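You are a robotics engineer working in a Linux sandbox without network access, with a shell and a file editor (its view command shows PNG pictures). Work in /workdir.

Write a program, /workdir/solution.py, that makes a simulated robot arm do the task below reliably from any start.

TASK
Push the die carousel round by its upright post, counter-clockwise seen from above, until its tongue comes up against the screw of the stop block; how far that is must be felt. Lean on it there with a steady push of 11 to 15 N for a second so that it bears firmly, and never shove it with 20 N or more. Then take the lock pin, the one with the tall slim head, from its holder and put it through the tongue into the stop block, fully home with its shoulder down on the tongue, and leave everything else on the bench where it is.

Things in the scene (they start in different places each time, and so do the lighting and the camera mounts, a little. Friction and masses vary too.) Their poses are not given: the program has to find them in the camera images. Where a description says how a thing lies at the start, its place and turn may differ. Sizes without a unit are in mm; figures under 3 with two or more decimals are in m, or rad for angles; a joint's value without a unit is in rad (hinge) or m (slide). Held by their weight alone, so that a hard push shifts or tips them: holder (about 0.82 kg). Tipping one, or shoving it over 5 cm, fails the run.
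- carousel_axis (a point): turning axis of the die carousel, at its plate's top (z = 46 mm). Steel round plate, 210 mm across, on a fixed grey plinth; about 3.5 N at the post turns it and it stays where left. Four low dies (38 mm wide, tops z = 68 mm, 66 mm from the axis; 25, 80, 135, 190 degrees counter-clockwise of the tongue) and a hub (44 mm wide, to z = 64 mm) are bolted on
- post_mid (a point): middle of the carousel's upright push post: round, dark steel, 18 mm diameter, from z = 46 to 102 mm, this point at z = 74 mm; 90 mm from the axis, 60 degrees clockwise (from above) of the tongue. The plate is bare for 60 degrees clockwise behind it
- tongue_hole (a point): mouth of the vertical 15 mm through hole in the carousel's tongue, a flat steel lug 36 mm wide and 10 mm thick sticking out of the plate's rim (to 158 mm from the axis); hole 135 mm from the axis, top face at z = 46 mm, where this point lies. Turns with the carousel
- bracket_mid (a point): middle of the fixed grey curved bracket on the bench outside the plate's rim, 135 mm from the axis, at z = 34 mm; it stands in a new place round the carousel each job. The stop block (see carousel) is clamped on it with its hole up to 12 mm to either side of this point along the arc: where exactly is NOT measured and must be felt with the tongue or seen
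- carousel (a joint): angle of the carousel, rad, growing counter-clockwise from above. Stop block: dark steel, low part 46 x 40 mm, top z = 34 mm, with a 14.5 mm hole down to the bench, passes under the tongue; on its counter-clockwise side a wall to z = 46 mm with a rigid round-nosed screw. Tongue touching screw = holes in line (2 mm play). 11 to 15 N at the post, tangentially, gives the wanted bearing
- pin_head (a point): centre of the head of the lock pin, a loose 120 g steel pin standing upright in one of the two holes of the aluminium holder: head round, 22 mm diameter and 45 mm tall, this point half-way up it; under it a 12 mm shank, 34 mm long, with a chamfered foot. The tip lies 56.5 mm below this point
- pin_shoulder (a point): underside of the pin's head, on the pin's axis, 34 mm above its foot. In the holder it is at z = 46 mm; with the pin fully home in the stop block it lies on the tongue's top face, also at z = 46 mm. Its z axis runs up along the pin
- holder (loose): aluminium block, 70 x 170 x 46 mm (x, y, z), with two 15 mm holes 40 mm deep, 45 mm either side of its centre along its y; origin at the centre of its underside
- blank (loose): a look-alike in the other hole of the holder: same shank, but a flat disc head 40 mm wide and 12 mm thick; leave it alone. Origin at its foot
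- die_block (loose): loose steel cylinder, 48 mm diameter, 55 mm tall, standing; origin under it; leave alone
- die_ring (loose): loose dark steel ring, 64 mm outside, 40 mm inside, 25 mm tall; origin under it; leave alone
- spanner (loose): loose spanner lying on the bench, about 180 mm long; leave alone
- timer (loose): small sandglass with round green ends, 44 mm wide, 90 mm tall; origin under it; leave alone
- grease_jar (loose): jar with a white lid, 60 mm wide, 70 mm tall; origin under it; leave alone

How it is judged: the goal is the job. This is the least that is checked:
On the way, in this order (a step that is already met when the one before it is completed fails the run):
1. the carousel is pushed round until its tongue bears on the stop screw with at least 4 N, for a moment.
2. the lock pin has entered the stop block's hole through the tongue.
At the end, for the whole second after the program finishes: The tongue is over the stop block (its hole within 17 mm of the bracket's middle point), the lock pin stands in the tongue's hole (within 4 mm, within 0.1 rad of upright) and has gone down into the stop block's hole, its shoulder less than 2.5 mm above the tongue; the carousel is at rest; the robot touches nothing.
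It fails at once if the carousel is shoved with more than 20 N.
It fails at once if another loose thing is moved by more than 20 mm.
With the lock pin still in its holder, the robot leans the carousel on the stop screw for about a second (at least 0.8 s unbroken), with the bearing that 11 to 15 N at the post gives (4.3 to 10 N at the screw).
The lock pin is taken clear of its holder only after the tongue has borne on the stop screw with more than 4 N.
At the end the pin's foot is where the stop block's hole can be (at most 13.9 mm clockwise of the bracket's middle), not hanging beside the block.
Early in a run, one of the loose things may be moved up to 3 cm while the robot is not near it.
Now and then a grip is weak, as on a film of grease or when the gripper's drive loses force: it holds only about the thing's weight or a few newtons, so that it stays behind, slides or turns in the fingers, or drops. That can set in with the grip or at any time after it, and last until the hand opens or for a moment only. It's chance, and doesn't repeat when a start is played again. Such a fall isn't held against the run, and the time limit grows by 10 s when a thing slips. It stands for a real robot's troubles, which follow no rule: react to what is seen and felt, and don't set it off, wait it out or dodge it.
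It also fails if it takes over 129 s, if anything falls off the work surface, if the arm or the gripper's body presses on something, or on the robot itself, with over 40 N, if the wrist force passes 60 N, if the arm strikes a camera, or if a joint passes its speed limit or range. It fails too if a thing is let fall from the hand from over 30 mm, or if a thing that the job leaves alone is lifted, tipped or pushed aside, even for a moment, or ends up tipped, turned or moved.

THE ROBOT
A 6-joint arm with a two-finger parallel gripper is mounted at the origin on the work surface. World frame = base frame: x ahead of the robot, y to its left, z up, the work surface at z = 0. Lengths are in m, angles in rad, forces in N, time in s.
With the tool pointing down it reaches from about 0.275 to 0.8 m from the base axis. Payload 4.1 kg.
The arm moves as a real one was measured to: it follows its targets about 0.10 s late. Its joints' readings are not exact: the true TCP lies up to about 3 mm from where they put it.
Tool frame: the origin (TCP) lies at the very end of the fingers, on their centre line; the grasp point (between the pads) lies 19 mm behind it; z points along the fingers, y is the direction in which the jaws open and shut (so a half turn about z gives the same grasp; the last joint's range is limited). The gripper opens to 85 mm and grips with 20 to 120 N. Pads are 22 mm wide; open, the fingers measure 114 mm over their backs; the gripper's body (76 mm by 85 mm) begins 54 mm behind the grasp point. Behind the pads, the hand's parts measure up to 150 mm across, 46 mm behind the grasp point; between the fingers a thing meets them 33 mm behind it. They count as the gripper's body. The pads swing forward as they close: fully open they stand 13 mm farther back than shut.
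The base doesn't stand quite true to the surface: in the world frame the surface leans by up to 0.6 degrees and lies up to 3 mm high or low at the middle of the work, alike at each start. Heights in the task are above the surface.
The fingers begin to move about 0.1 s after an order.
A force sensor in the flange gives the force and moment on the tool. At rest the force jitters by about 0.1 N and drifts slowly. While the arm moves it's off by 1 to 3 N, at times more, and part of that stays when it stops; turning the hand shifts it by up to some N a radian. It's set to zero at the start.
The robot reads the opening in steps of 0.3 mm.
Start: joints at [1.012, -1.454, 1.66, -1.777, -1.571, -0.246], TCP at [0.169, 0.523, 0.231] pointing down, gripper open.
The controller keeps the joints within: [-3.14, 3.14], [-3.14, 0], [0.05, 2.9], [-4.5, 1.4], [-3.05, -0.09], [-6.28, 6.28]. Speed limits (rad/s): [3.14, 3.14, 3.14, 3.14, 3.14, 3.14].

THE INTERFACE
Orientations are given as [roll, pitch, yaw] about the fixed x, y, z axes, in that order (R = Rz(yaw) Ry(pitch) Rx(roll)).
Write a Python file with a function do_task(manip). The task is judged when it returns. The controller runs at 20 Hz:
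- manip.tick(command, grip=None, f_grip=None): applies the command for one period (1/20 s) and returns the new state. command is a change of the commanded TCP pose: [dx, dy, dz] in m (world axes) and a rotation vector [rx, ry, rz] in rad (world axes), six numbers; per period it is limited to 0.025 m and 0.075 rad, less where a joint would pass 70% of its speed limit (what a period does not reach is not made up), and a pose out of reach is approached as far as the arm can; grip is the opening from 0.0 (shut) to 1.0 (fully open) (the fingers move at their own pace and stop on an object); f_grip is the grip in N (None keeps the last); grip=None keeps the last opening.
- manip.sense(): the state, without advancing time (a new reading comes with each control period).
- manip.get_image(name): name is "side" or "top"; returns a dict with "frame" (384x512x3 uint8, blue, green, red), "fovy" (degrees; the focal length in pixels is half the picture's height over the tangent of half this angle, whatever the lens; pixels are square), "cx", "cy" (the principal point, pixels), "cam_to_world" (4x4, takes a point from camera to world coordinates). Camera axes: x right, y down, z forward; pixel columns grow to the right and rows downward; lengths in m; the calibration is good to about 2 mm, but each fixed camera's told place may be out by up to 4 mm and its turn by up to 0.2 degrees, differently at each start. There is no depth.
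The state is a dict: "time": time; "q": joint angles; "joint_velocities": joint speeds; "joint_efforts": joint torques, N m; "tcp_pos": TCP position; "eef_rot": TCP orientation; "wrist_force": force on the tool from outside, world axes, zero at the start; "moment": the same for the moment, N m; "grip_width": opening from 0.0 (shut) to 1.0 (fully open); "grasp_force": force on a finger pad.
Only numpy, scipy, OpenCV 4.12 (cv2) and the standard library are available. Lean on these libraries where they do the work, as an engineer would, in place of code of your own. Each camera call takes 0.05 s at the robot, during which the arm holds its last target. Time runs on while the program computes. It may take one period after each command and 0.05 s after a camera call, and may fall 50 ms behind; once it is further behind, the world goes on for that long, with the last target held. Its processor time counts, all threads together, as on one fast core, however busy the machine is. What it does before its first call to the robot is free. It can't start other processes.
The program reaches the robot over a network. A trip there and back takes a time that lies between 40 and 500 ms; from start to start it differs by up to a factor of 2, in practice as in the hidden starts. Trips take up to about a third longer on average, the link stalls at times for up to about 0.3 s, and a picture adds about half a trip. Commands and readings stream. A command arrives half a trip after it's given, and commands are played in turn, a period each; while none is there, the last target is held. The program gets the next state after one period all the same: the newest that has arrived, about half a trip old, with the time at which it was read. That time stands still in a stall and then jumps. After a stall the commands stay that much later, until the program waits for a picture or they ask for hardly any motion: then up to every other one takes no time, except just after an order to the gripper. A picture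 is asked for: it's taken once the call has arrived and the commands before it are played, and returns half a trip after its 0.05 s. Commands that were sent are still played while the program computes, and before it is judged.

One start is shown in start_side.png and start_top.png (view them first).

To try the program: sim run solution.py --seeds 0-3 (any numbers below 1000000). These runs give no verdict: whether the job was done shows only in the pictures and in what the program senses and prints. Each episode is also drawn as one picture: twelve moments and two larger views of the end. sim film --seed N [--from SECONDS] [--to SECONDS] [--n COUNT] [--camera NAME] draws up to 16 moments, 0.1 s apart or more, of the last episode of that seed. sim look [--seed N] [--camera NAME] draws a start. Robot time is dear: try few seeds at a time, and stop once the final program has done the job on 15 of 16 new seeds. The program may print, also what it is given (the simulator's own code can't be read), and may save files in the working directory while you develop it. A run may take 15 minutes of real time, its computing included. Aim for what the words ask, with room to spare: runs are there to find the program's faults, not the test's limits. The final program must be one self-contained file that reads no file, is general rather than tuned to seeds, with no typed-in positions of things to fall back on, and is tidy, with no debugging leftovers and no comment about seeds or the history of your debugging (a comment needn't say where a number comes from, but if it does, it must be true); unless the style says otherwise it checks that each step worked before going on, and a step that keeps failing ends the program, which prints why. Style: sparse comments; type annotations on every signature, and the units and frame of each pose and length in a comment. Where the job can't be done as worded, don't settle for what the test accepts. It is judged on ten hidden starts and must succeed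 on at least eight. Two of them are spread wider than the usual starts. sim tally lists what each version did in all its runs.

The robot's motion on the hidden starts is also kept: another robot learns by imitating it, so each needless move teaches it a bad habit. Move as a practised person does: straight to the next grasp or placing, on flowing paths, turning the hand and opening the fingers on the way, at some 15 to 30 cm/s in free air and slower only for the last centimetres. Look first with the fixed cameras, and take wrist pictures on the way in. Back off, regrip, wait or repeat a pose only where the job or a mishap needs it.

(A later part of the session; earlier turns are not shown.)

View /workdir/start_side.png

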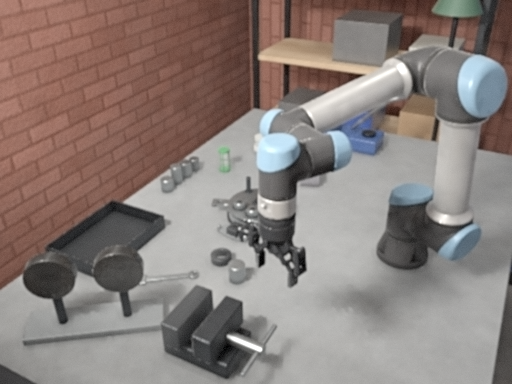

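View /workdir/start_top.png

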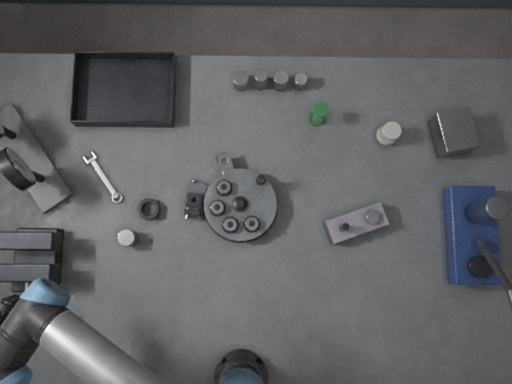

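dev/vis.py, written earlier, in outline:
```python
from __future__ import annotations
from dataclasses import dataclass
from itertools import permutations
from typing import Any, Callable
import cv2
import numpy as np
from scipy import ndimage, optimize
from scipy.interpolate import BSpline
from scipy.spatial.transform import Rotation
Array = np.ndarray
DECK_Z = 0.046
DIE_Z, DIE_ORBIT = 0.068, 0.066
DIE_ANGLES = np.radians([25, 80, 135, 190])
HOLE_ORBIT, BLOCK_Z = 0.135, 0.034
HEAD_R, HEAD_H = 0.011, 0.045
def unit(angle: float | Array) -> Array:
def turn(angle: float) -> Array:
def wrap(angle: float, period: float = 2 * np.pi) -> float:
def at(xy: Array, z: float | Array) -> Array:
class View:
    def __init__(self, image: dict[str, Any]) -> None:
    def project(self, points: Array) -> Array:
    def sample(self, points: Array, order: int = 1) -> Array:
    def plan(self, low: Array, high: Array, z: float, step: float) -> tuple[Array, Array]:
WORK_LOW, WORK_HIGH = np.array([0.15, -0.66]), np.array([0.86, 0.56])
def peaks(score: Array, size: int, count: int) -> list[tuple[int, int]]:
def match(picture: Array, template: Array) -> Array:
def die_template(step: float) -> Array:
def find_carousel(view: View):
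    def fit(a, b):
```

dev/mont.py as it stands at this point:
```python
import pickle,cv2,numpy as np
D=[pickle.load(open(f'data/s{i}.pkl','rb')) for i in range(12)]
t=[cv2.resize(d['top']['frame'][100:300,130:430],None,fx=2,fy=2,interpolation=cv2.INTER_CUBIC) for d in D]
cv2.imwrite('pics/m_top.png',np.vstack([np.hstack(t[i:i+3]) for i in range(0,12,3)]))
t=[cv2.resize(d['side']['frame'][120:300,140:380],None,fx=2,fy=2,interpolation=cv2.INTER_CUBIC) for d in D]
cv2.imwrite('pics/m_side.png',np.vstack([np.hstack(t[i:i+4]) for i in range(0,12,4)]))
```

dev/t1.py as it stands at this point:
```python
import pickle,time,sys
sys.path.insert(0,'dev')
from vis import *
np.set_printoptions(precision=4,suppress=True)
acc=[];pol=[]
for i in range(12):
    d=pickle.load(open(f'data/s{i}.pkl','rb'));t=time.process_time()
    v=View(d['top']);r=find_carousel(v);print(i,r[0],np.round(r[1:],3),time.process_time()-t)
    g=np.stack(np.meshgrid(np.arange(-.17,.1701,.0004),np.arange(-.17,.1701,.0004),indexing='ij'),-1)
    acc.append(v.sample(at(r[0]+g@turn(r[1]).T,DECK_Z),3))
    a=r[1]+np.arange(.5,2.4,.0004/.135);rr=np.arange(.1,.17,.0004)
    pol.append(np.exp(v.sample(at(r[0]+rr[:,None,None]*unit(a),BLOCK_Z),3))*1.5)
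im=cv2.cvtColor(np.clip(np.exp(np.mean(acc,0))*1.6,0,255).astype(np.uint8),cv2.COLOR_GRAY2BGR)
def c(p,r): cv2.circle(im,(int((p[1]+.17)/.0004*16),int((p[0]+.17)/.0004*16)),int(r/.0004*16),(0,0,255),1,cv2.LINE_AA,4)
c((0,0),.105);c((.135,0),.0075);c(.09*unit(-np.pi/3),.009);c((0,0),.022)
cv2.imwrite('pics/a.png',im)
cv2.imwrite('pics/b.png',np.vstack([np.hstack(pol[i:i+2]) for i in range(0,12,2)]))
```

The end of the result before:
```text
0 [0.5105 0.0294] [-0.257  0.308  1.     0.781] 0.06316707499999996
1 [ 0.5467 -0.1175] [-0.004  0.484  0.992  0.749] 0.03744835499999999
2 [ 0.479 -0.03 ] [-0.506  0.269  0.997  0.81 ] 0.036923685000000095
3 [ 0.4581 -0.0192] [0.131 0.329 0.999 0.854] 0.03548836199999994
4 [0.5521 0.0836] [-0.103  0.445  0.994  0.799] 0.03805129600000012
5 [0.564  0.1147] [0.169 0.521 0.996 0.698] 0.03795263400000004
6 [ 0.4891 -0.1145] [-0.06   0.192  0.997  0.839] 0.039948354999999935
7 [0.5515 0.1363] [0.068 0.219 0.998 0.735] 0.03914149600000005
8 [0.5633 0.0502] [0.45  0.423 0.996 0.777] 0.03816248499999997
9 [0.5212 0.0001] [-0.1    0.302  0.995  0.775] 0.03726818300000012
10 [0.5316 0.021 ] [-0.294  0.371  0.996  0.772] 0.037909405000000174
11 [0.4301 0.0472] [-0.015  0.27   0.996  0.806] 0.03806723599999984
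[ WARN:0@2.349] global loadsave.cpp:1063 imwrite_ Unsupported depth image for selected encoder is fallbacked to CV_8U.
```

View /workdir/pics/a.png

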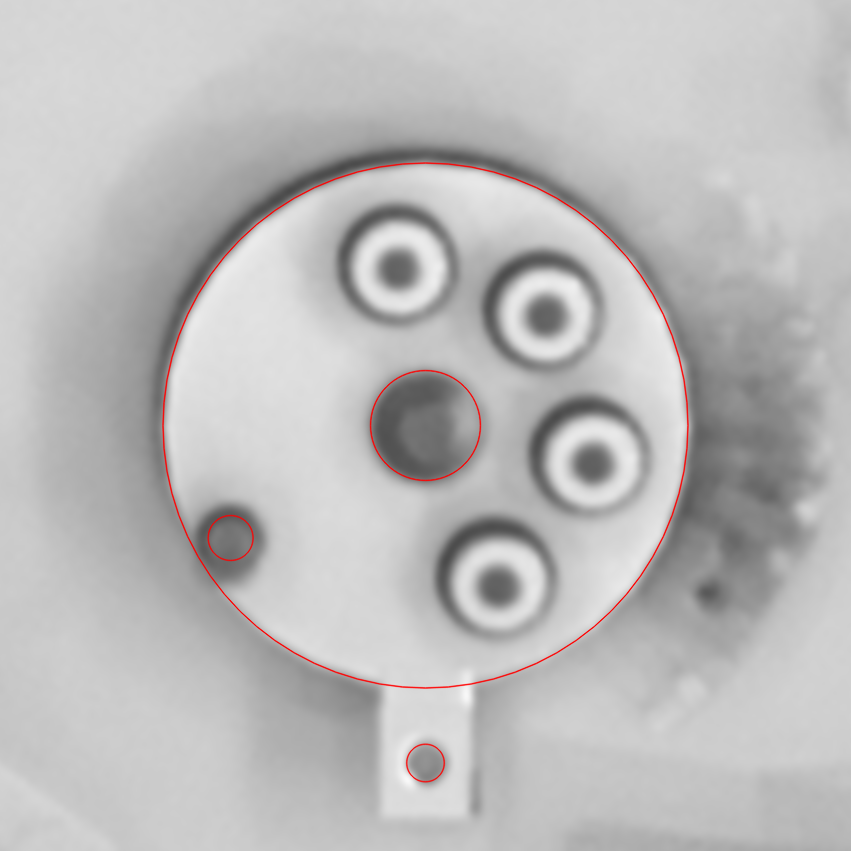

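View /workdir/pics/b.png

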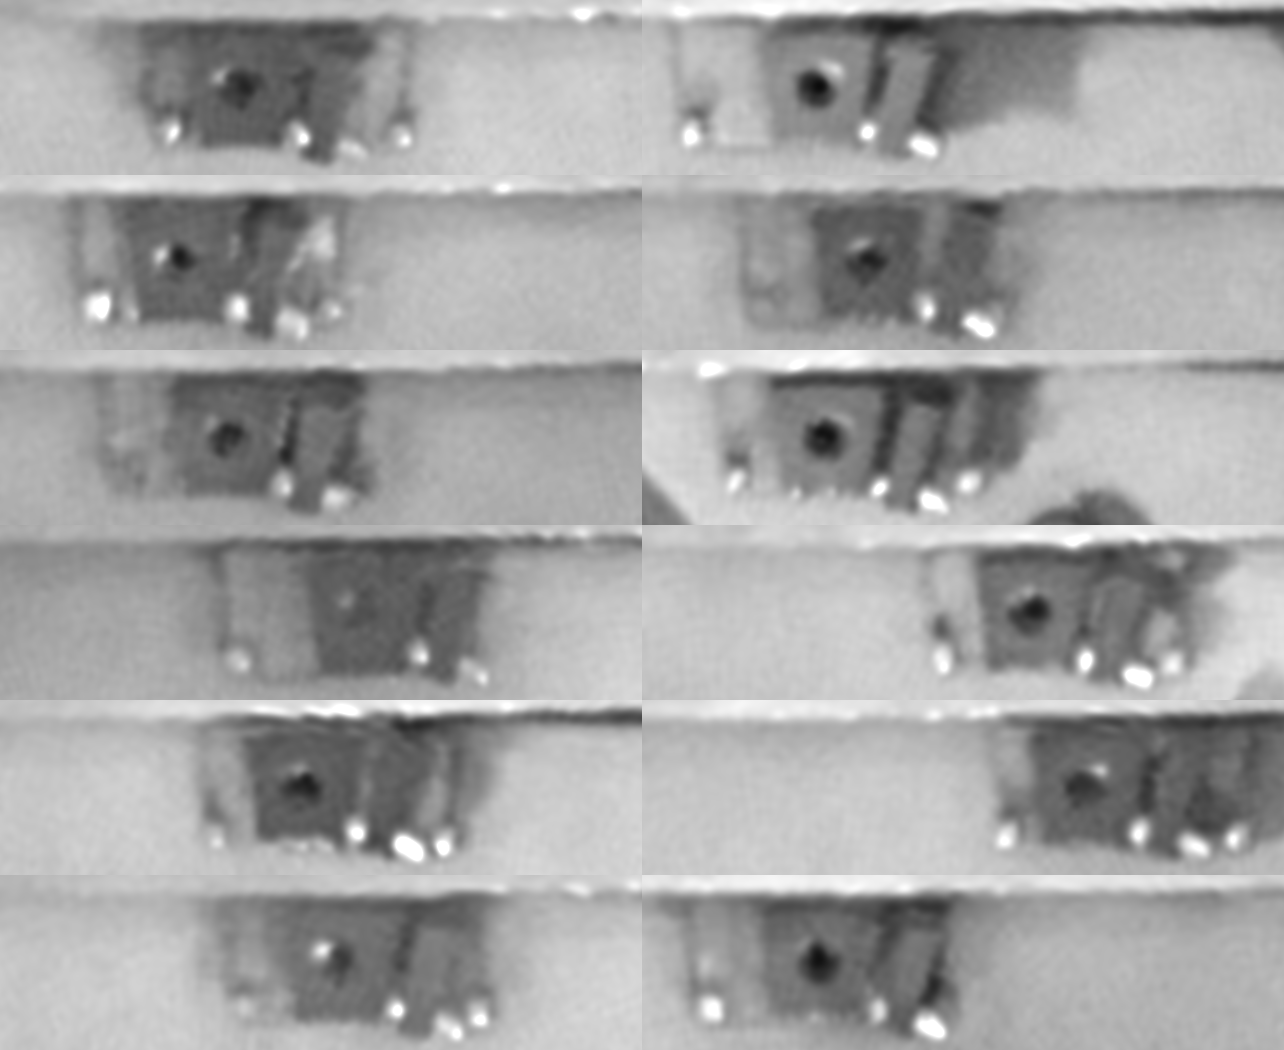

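```bash
cd /workdir; cat >> dev/vis.py <<'E'


def find_stop(view: View, axis: Array, tongue: float):
    radial, along = np.meshgrid(np.arange(-0.014, 0.0141, 0.002), np.arange(-0.029, 0.0191, 0.001))
    local = np.stack([HOLE_ORBIT + radial, along], -1)
    def patches(angles):
        return np.array([view.sample(at(axis + local @ turn(a).T, BLOCK_Z)) for a in angles])
    angles = tongue + np.arange(0.35, 3.2, 0.02)
    ring = np.median(view.sample(at(axis + np.linspace(0.120, 0.152, 9)[:, None, None] * unit(angles), BLOCK_Z)), axis=0)
    darkest = angles[ndimage.uniform_filter1d(ring, 22).argmin()]
    angles = darkest + np.arange(-0.35, 0.15, 0.002)
    seen = patches(angles)
    r = np.hypot(radial, along)
    face = np.median(seen[:, (r > 0.010) & (along > -0.018)], axis=1)
    hole = face - np.minimum(seen[:, r < 0.007], face[:, None]).mean(1)
    edge = seen[:, (along < -0.0205) & (along > -0.0255)].mean(1) - seen[:, (along > -0.0195) & (along < -0.0145)].mean(1)
    score = edge + 0.5*hole - face
    k=score.argmax()
    w=slice(max(k-20,0),k+20)
    return angles[k], (angles[w][edge[w].argmax()]-angles[k])*135, (angles[w][hole[w].argmax()]-angles[k])*135,edge[k],hole[k], (darkest-angles[k])*135


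HOLDER_HALF = np.array([0.085, 0.035])
def holder_outline():
    long, short = np.linspace(-0.078, 0.078, 27), np.linspace(-0.028, 0.028, 15)
    points = [(x, s * 0.035) for s in (-1, 1) for x in long] + [(s * 0.085, y) for s in (-1, 1) for y in short]
    normals = [(0, s) for s in (-1, 1) for _ in long] + [(s, 0) for s in (-1, 1) for _ in short]
    return np.array(points), np.array(normals, float)


def find_holder(view: View, axis: Array):
    points, normals = holder_outline()
    points = points - [0.045, 0]
    rim = unit(np.linspace(0, 2 * np.pi, 24, endpoint=False))
    def edges(pin, heading, gap):
        rot = turn(heading)
        p, n = pin[..., None, :] + points @ rot.T, normals @ rot.T
        return view.sample(at(p - gap * n, DECK_Z)) - view.sample(at(p + gap * n, DECK_Z))
    picture, grid = view.plan(WORK_LOW, WORK_HIGH, DECK_Z + HEAD_H / 2, 0.0025)
    disc = cv2.getStructuringElement(cv2.MORPH_ELLIPSE, (15, 15))
    dark = cv2.GaussianBlur(cv2.morphologyEx(picture, cv2.MORPH_BLACKHAT, disc), None, 2.5)
    dark[np.linalg.norm(grid - axis, axis=2) < 0.17] = 0
    radius = 0.0025 * np.hypot(*np.mgrid[-9:10, -9:10])
    dark *= match(picture, np.interp(radius, [0.010, 0.015], [0, 1])).clip(0) ** 2
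    spots = np.array([grid[p] for p in peaks(dark, 11, 6)])
    headings = np.arange(0, 2 * np.pi, 0.035)
    score = np.array([np.tanh(edges(spots, h, 0.004) / 0.15).mean(1) for h in headings])
    i, j = np.unravel_index(score.argmax(), score.shape)
    start = np.append(spots[j], headings[i])
    fit = optimize.minimize(lambda x: -np.tanh(edges(x[:2], x[2], 0.002) / 0.4).mean(), start, method="Nelder-Mead",
        options={"initial_simplex": start + np.vstack([np.zeros(3), np.diag([0.002, 0.002, 0.02])]), "xatol": 1e-4})
    return fit.x, j, score.max(0), (fit.x[:2]-spots[j])*1e3
E
cat > dev/t2.py <<'E'
import pickle,time,sys
sys.path.insert(0,'dev')
from vis import *
np.set_printoptions(precision=3,suppress=True)
A=[];B=[]
for i in range(12):
    d=pickle.load(open(f'data/s{i}.pkl','rb'))
    v=View(d['top']);r=find_carousel(v);t=time.process_time()
    s=find_stop(v,r[0],r[1]);t1=time.process_time();h=find_holder(v,r[0])
    print(i,np.array(s),h,round(t1-t,3),round(time.process_time()-t1,3))
    g=np.stack(np.meshgrid(np.arange(-.05,.05,.0004),np.arange(-.15,.06,.0004),indexing='ij'),-1)[...,::-1]
    im=cv2.cvtColor(np.clip(np.exp(v.sample(at(h[0][:2]+g@turn(h[0][2]).T,DECK_Z),3))*1.3,0,255).astype(np.uint8),cv2.COLOR_GRAY2BGR)
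    cv2.rectangle(im,(50,38),(475,212),(0,0,255));cv2.circle(im,(375,125),27,(0,0,255))
    g=np.stack(np.meshgrid(np.arange(-.05,.05,.0004)+.135,np.arange(-.05,.05,.0004),indexing='ij'),-1)
    i2=cv2.cvtColor(np.clip(np.exp(v.sample(at(r[0]+g@turn(s[0]).T,BLOCK_Z),3))*1.5,0,255).astype(np.uint8),cv2.COLOR_GRAY2BGR)
    cv2.circle(i2,(125,125),18,(0,0,255))
    A.append(np.hstack([im,i2]))
cv2.imwrite('pics/a.png',np.vstack([np.hstack(A[i:i+2]) for i in range(0,12,2)]))
E
python3 dev/t2.py
```

View /workdir/pics/a.png

```text
0 [ 0.933 -1.89   3.51   0.143  0.375 13.5  ] (array([ 0.384, -0.287,  5.214]), np.int64(0), array([ 0.98 ,  0.214,  0.034, -0.004,  0.12 ,  0.2  ], dtype=float32), array([-1.027,  3.357])) 0.02 0.057
1 [1.31  0.27  5.13  0.304 0.049 7.56 ] (array([ 0.549, -0.419,  0.867]), np.int64(0), array([0.547, 0.219, 0.223, 0.107, 0.059, 0.124], dtype=float32), array([-3.233,  5.973])) 0.021 0.055
2 [ 0.528  0.     0.81   0.217  0.393 12.96 ] (array([ 0.406, -0.252,  1.821]), np.int64(0), array([0.99 , 0.306, 0.033, 0.135, 0.057, 0.141], dtype=float32), array([-1.385,  2.643])) 0.02 0.047
3 [ 1.295 -0.27   1.62   0.279  0.434 17.01 ] (array([ 0.595, -0.397,  4.579]), np.int64(0), array([0.95 , 0.041, 0.167, 0.157, 0.202, 0.122], dtype=float32), array([-2.021,  2.658])) 0.02 0.054
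4 [ 1.063 -2.16   1.62   0.141  0.433 24.84 ] (array([ 0.443, -0.251,  5.132]), np.int64(0), array([0.997, 0.218, 0.029, 0.173, 0.229, 0.148], dtype=float32), array([0.044, 1.597])) 0.022 0.054
5 [ 1.301  2.16  -5.4    0.328  0.026 37.53 ] (array([ 0.454, -0.169,  1.227]), np.int64(0), array([ 0.967,  0.117,  0.212,  0.194,  0.238, -0.022], dtype=float32), array([-0.636,  1.213])) 0.024 0.056
6 [ 1.508  0.     1.62   0.241  0.086 13.77 ] (array([ 0.652, -0.3  ,  0.891]), np.int64(0), array([0.923, 0.115, 0.17 , 0.156, 0.209, 0.277], dtype=float32), array([-2.635,  2.23 ])) 0.023 0.055
7 [ 1.72   0.     0.54   0.338  0.673 18.63 ] (array([ 0.524, -0.294,  5.082]), np.int64(0), array([ 0.815, -0.002,  0.239,  0.082,  0.07 ,  0.171], dtype=float32), array([-3.363,  3.788])) 0.021 0.052
8 [ 1.846 -0.54   0.54   0.383  0.477 15.39 ] (array([ 0.48 , -0.334,  1.272]), np.int64(0), array([0.97 , 0.143, 0.215, 0.076, 0.102, 0.027], dtype=float32), array([-2.312,  3.954])) 0.021 0.054
9 [ 1.71   0.27  -1.35   0.229  0.4   27.   ] (array([ 0.548, -0.404,  4.26 ]), np.int64(0), array([0.96 , 0.142, 0.125, 0.214, 0.209, 0.119], dtype=float32), array([-1.666,  3.187])) 0.021 0.049
10 [ 1.34  -0.27   5.13   0.295  0.072 -8.64 ] (array([ 0.587, -0.371,  1.025]), np.int64(0), array([ 0.852,  0.186, -0.039,  0.04 ,  0.027,  0.082], dtype=float32), array([-2.971,  3.924])) 0.02 0.05
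11 [ 0.999 -1.35   1.89   0.18   0.802 23.76 ] (array([ 0.394, -0.202,  1.761]), np.int64(0), array([0.965, 0.231, 0.037, 0.156, 0.019, 0.108], dtype=float32), array([-1.127,  0.84 ])) 0.02 0.049
```

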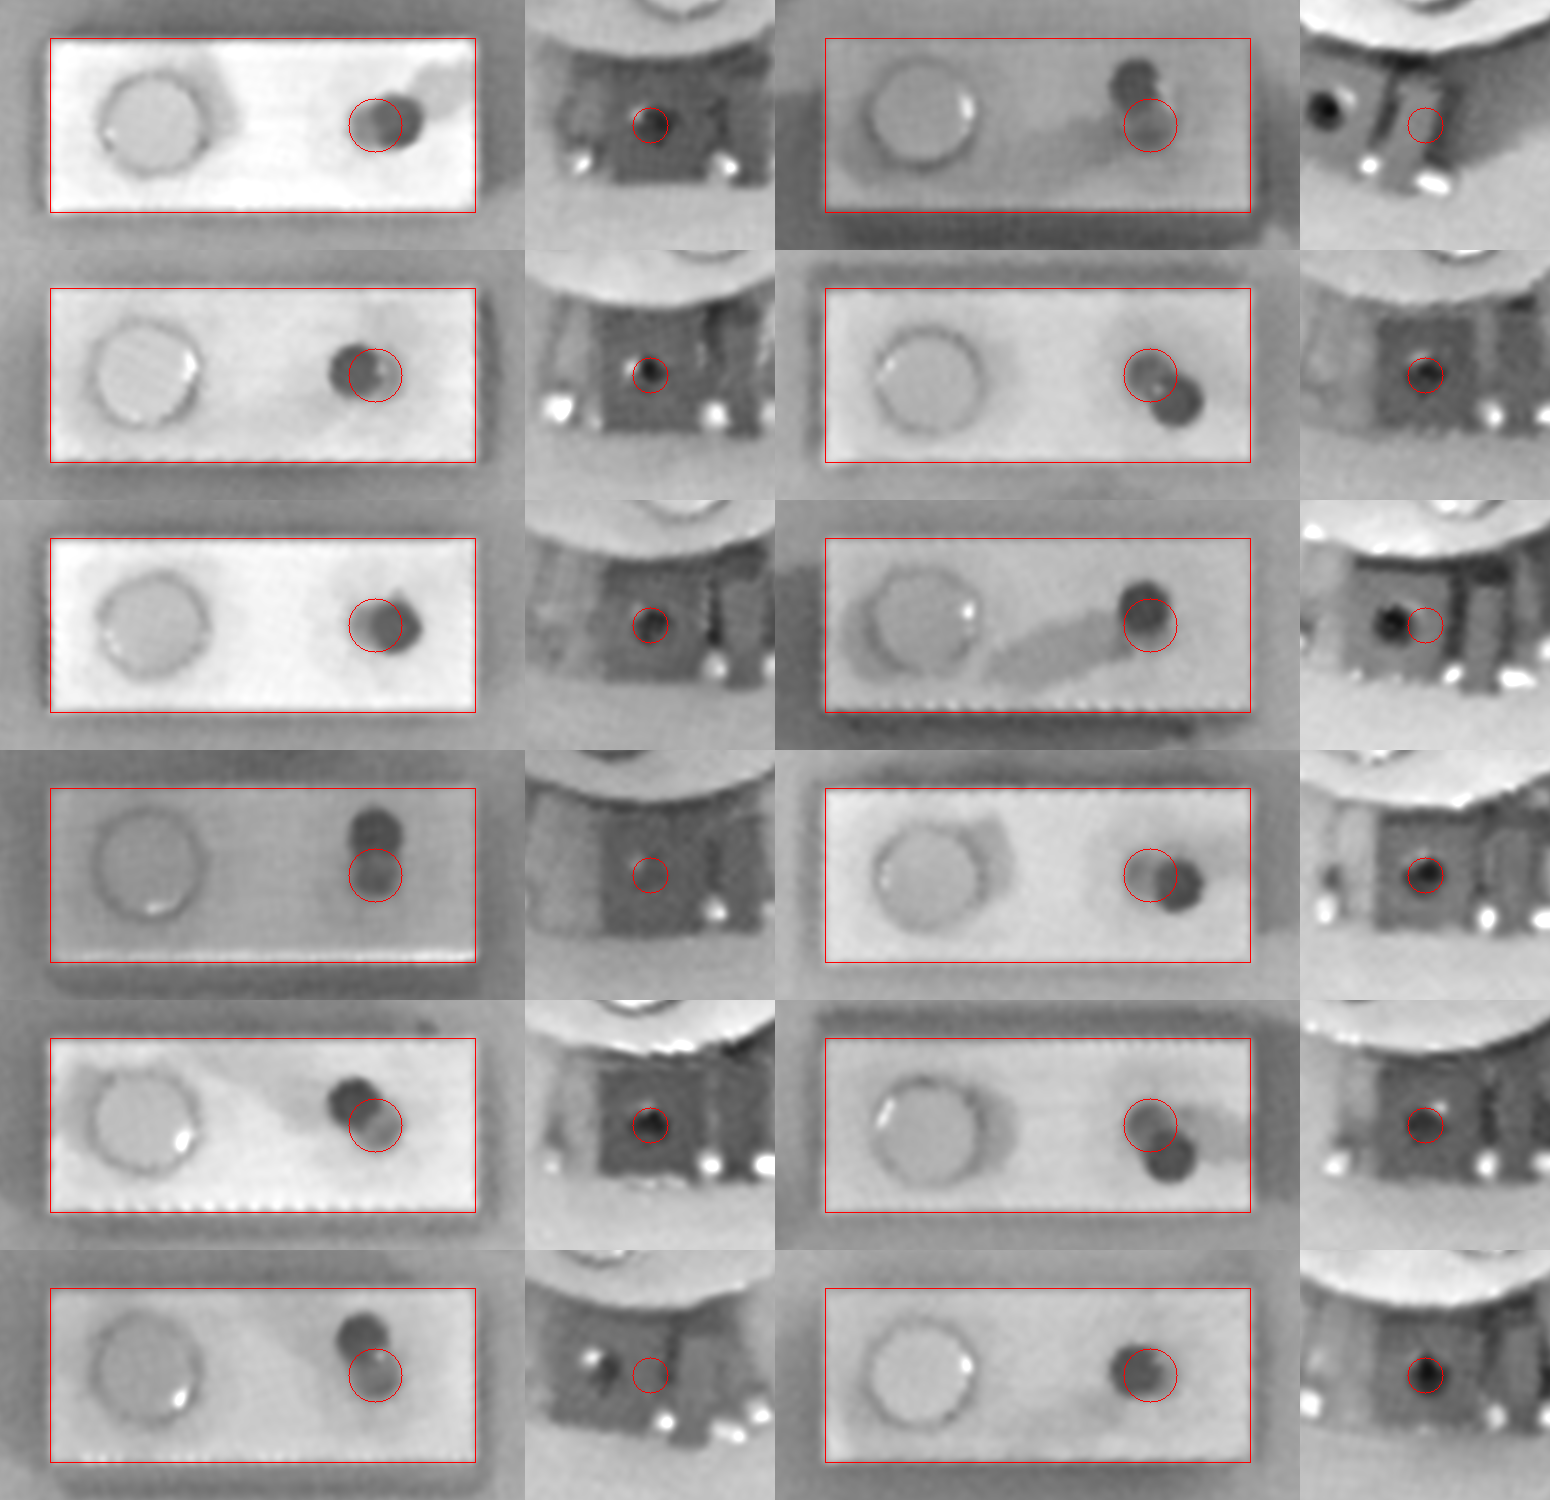

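```bash
cd /workdir; for s in $(seq 100 183); do p=$(sim look --seed $s --camera top | sed 's/picture: //'); mv $p data/top_$s.png; done
cat > dev/ds.py <<'E'
import pickle,cv2,numpy as np,glob
def load():
    D=[pickle.load(open(f'/workdir/data/s{i}.pkl','rb'))['top'] for i in range(12)]
    for f in sorted(glob.glob('/workdir/data/top_*.png')):
        D.append(dict(D[0],frame=cv2.imread(f)))
    return D
def mont(A,n):
    A=list(A)+[A[0]*0]*(-len(A)%n)
    return np.vstack([np.hstack(A[i:i+n]) for i in range(0,len(A),n)])
E
cat > dev/t3.py <<'E'
import sys,time
sys.path.insert(0,'dev')
from vis import *
from ds import *
np.set_printoptions(precision=3,suppress=True)
def find_stop(view,axis,tongue):
    step=0.001
    radii=np.arange(0.116,0.1641,step)
    span=np.arange(-27,28)*step/HOLE_ORBIT
    span=np.arange(-27,47)*step/HOLE_ORBIT
    out,along=np.moveaxis(radii[:,None,None]*unit(span)-[HOLE_ORBIT,0],-1,0)
    model=np.where(out>0.023,1.0,np.where(along<-0.020,0.7,0.0))
    model[np.hypot(out,along)<0.006]=-0.9
    model[np.hypot(out-0.016,along-0.026)<0.004]=1.6
    model[np.hypot(out-0.015,along-0.047)<0.004]=1.6
    model=cv2.GaussianBlur(model.astype(np.float32),None,1.8)
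    angles=tongue+np.arange(0.15,3.5,step/HOLE_ORBIT)
    strip=view.sample(at(axis+radii[:,None,None]*unit(angles),BLOCK_Z))
    g=lambda p: np.dstack([np.gradient(p,axis=0)*.5,np.gradient(p,axis=1),0.06*(p-p[-1].mean())])
    score=cv2.matchTemplate(g(strip),g(model),cv2.TM_CCOEFF_NORMED)[0]
    k=score.argmax()
    o=score.copy();o[max(k-6,0):k+7]=-1
    return angles[k]-span[0],score[k],o.max()
A=[];M=[];R=[]
for i,d in enumerate(load()):
    v=View(d);r=find_carousel(v);s=find_stop(v,r[0],r[1]);h=find_holder(v,r[0])
    hs=np.sort(h[2])[::-1]
    R.append([*r[0],*r[1:],s[0],s[0]-r[1],s[1],s[1]-s[2],*h[0][:2],h[1],hs[0],hs[1]])
    g=np.stack(np.meshgrid(np.arange(-.03,.035,.0005)+.135,np.arange(-.045,.06,.0005),indexing='ij'),-1)
    p=v.sample(at(r[0]+g@turn(s[0]).T,BLOCK_Z),3);M.append(p)
    i2=cv2.cvtColor(np.clip(np.exp(p)*1.5,0,255).astype(np.uint8),cv2.COLOR_GRAY2BGR)
    cv2.circle(i2,(90,60),15,(0,0,255));cv2.line(i2,(50,20),(50,100),(0,0,255));cv2.putText(i2,'%d %.2f %.2f'%(i,s[1],s[2]),(2,125),0,.4,(255,0,0))
    A.append(i2)
R=np.array(R);print(R.min(0),R.max(0),sep='\n');print(np.argsort(R[:,-2])[:10],np.sort(R[:,-2])[:10])
cv2.imwrite('pics/a.png',mont(A,8));cv2.imwrite('pics/b.png',cv2.resize((np.exp(np.mean(M,0))*1.5).clip(0,255).astype(np.uint8),None,fx=5,fy=5))
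E
python3 dev/t3.py
```

View /workdir/pics/a.png

View /workdir/pics/b.png

```text
[ 0.43  -0.2   -0.641  0.126  0.98   0.698  0.533  0.802  0.376  0.069
  0.345 -0.517  0.     0.469  0.094]
[ 0.626  0.146  1.106  1.467  1.017  0.899  2.338  1.913  0.766  0.545
  0.652 -0.169  4.     0.998  0.5  ]
[45  1 41 16 74 86 73 88 13 34] [0.469 0.547 0.631 0.642 0.648 0.72  0.723 0.741 0.751 0.752]
```

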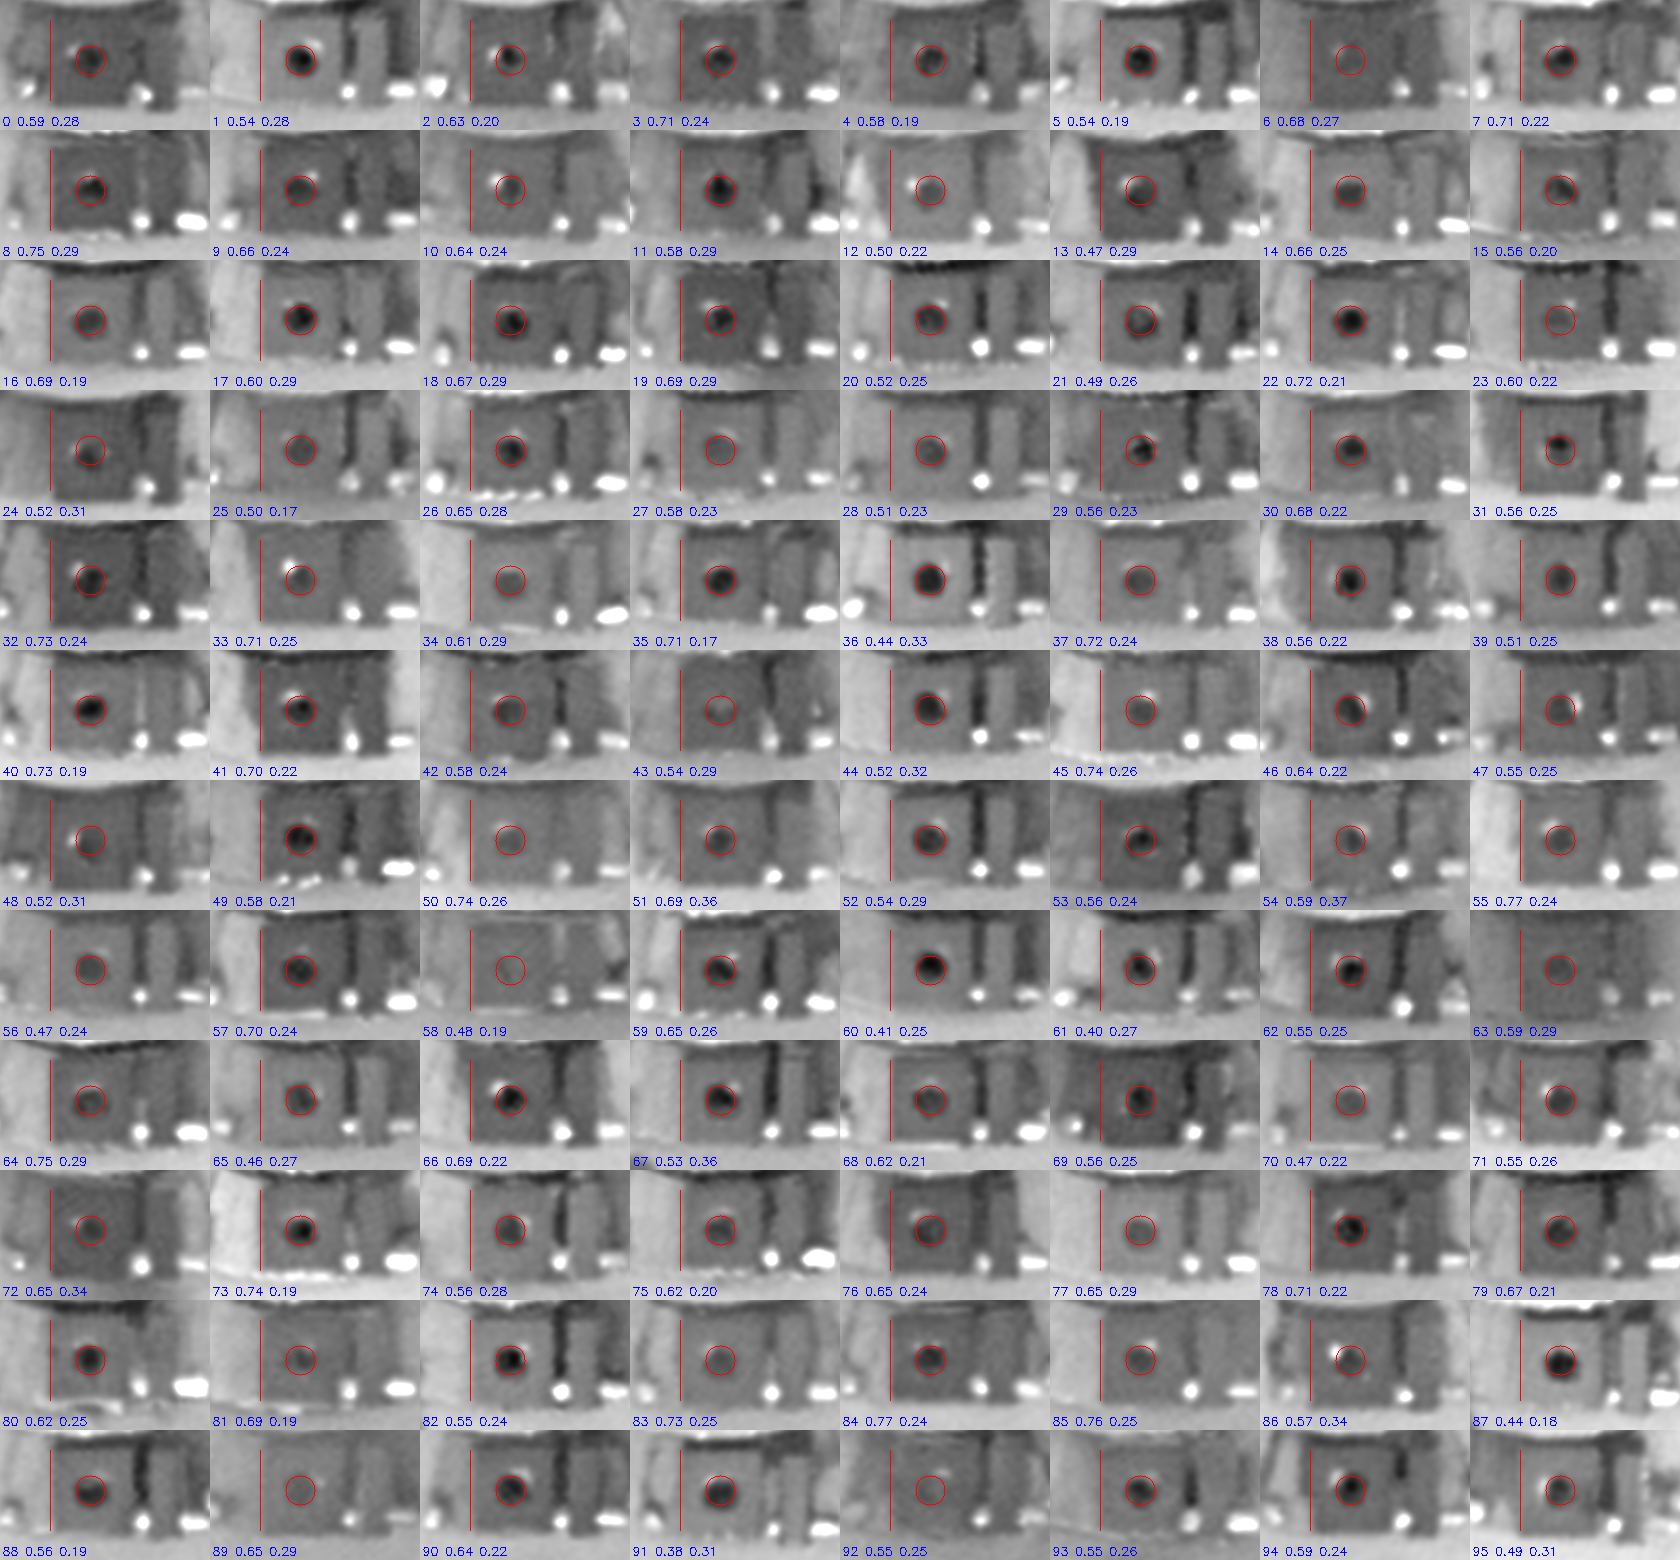

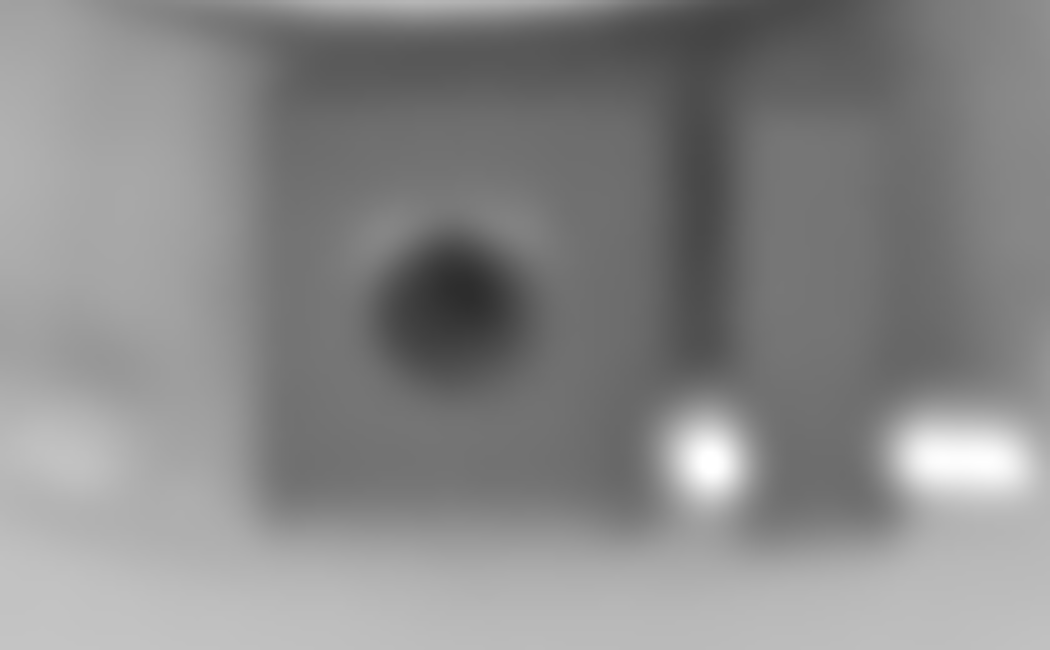

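```bash
cd /workdir; python3 - <<'E'
s=open('dev/vis.py').read()
a=s.index('def find_stop');b=s.index('HOLDER_HALF')
s=s[:a]+'''def find_stop(view,axis,tongue):
    step=0.0005
    radii=np.arange(0.116,0.1641,step)
    span=np.arange(-0.027,0.055,step)/HOLE_ORBIT
    out,along=np.moveaxis(radii[:,None,None]*unit(span)-[HOLE_ORBIT,0],-1,0)
    model=np.where(out>0.023,1.0,np.where(along<-0.020,0.7,np.where(along>0.046,0.3,0.0)))
    model[np.hypot(out,along)<0.007]=-1.0
    model[(abs(along-0.025)<0.003)&(out<0.010)]=-0.6
    model[(abs(out-0.016)<0.003)&((abs(along-0.0255)<0.003)|(abs(along-0.051)<0.007))]=2.0
    model=cv2.GaussianBlur(model.astype(np.float32),None,3.2)
    angles=tongue+np.arange(0.1,3.5,step/HOLE_ORBIT)
    strip=view.sample(at(axis+radii[:,None,None]*unit(angles),BLOCK_Z))
    g=lambda p: np.dstack([np.gradient(p,axis=0)*.7,np.gradient(p,axis=1),0.03*(p-p[-1].mean())])
    score=cv2.matchTemplate(g(strip),g(model),cv2.TM_CCOEFF_NORMED)[0]
    k=score.argmax()
    o=score.copy();o[max(k-12,0):k+13]=-1
    return angles[k]-span[0],score[k],o.max()


'''+s[b:]
open('dev/vis.py','w').write(s)
t=open('dev/t3.py').read()
a=t.index('def find_stop');b=t.index('A=[];M')
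open('dev/t3.py','w').write(t[:a]+t[b:])
E
python3 dev/t3.py
cat > dev/e1_tail.py <<'E'

import pickle
DT=.05
class Arm:
    def __init__(s,m):
        s.m=m;s.st=m.sense();s.cmd=np.append(s.st['tcp_pos'],s.st['eef_rot'][2]);s.log=[];s.tag=''
    def step(s,p,grip=None,f=None):
        d=p-s.cmd;s.cmd=np.array(p)
        s.st=s.m.tick([*d[:3],0,0,d[3]],grip,f);s.log.append((s.tag,s.cmd.copy(),s.st))
    def line(s,p,v,grip=None,f=None):
        a=s.cmd.copy();n=int(max(np.linalg.norm(p[:3]-a[:3])/v,abs(p[3]-a[3])/1.2)*1.5/DT)+2
        for u in np.arange(1,n+1)/n: s.step(a+(p-a)*(3*u*u-2*u**3),grip,f)
    def hold(s,n):
        for _ in range(n): s.step(s.cmd)
def do_task(m):
    A=Arm(m);im=m.get_image('top');v=View(im);ax,th=find_carousel(v)[:2];stop=find_stop(v,ax,th)[0]
    a0=th-np.pi/3;a1=stop-np.pi/3
    def pose(a,lead,yo): return np.array([*(ax+.09*unit(a)+lead*unit(a+np.pi/2)),.073,a+yo])
    def probe(a,lead,yo,name):
        t=np.append(unit(a1+np.pi/2),0);F=[]
        A.tag=name+'creep'
        for i in range(300):
            a+=.0015*DT/.09;A.step(pose(a,lead,yo));F.append(-A.st['wrist_force']@t)
            if i>15 and F[-1]-np.median(F[8:15])>(3 if name=='C' else 5):break
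        A.tag=name+'hold';A.hold(20)
        for k in range(8):
            if -A.st['wrist_force']@t-np.median(F[8:15])>(8 if name=='C' else 11):break
            a+=.00015/.09;A.step(pose(a,lead,yo));A.hold(12)
        A.tag=name+'back'
        for i in range(30):
            a-=.003*DT/.09;A.step(pose(a,lead,yo))
        A.hold(15);return a
    yo=A.cmd[3]+wrap(a0-A.cmd[3],np.pi)-a0
    lead=.016
    A.tag='go';p=pose(a0-.16,lead,yo);A.line(p+[0,0,.06,0],.3,50/85,120);A.line(p,.1);A.hold(12)
    A.tag='touch'
    for a in np.arange(a0-.16,a0+.1,.01*DT/.09):A.step(pose(a,lead,yo))
    A.tag='arc';b=a;e=a1-.012/.09
    for u in np.arange(1,51)/50:A.step(pose(b+(e-b)*(3*u*u-2*u**3),lead,yo))
    a=probe(e,lead,yo,'C')
    ims=[im,m.get_image('top'),m.get_image('side')]
    A.tag='go';A.line(A.cmd+[0,0,.05,0],.15)
    p=pose(a,-.022,yo-np.pi/2);A.line(p+[0,0,.05,0],.15,0);A.line(p,.05);A.hold(10)
    probe(a,-.022,yo-np.pi/2,'A')
    A.tag='go';A.line(A.cmd+[0,0,.05,0],.15)
    p=pose(a,-.026,yo);A.line(p+[0,0,.05,0],.15,0,20);A.line(p,.05);A.hold(10)
    probe(a,-.026,yo,'B')
    A.tag='go';A.line(A.cmd+[0,0,.07,0],.15)
    h=find_holder(v,ax)[0]
    A.line(np.array([*h[:2],.14,A.cmd[3]]),.3,.6);ims+=[m.get_image('top'),m.get_image('side')]
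    pickle.dump(dict(log=A.log,ims=ims,ax=ax,th=th,stop=stop),open('/workdir/data/e1.pkl','wb'))
    print(ax,th,stop,find_carousel(View(ims[-2])))
E
cat dev/vis.py dev/e1_tail.py > dev/e1.py; sim run dev/e1.py --seeds 0
```

```text
[ 0.43  -0.2   -0.641  0.126  0.98   0.698  0.531  0.804  0.285  0.096
  0.345 -0.517  0.     0.469  0.094]
[ 0.626  0.146  1.106  1.467  1.017  0.899  2.34   1.911  0.785  0.665
  0.652 -0.169  4.     0.998  0.5  ]
[45  1 41 16 74 86 73 88 13 34] [0.469 0.547 0.631 0.642 0.648 0.72  0.723 0.741 0.751 0.752]
seed 0: ran (56.39 s)
  peaks (forces smoothed over 0.04 s; joint_speed as a share of its limit): {'wrist_N': 11.71, 'joint_speed': 0.37}
  printed:
    [0.51052503 0.02937018] -0.25705534111612566 0.9614631774023943 (array([0.51060064, 0.02934751]), np.float64(0.9557371624092321), np.float64(0.21512282043914532), np.float64(0.9983706435348219), np.float32(0.8298998))
seed 0 drawn, picture: /workdir/pics/film_13_0.png
1 run
```

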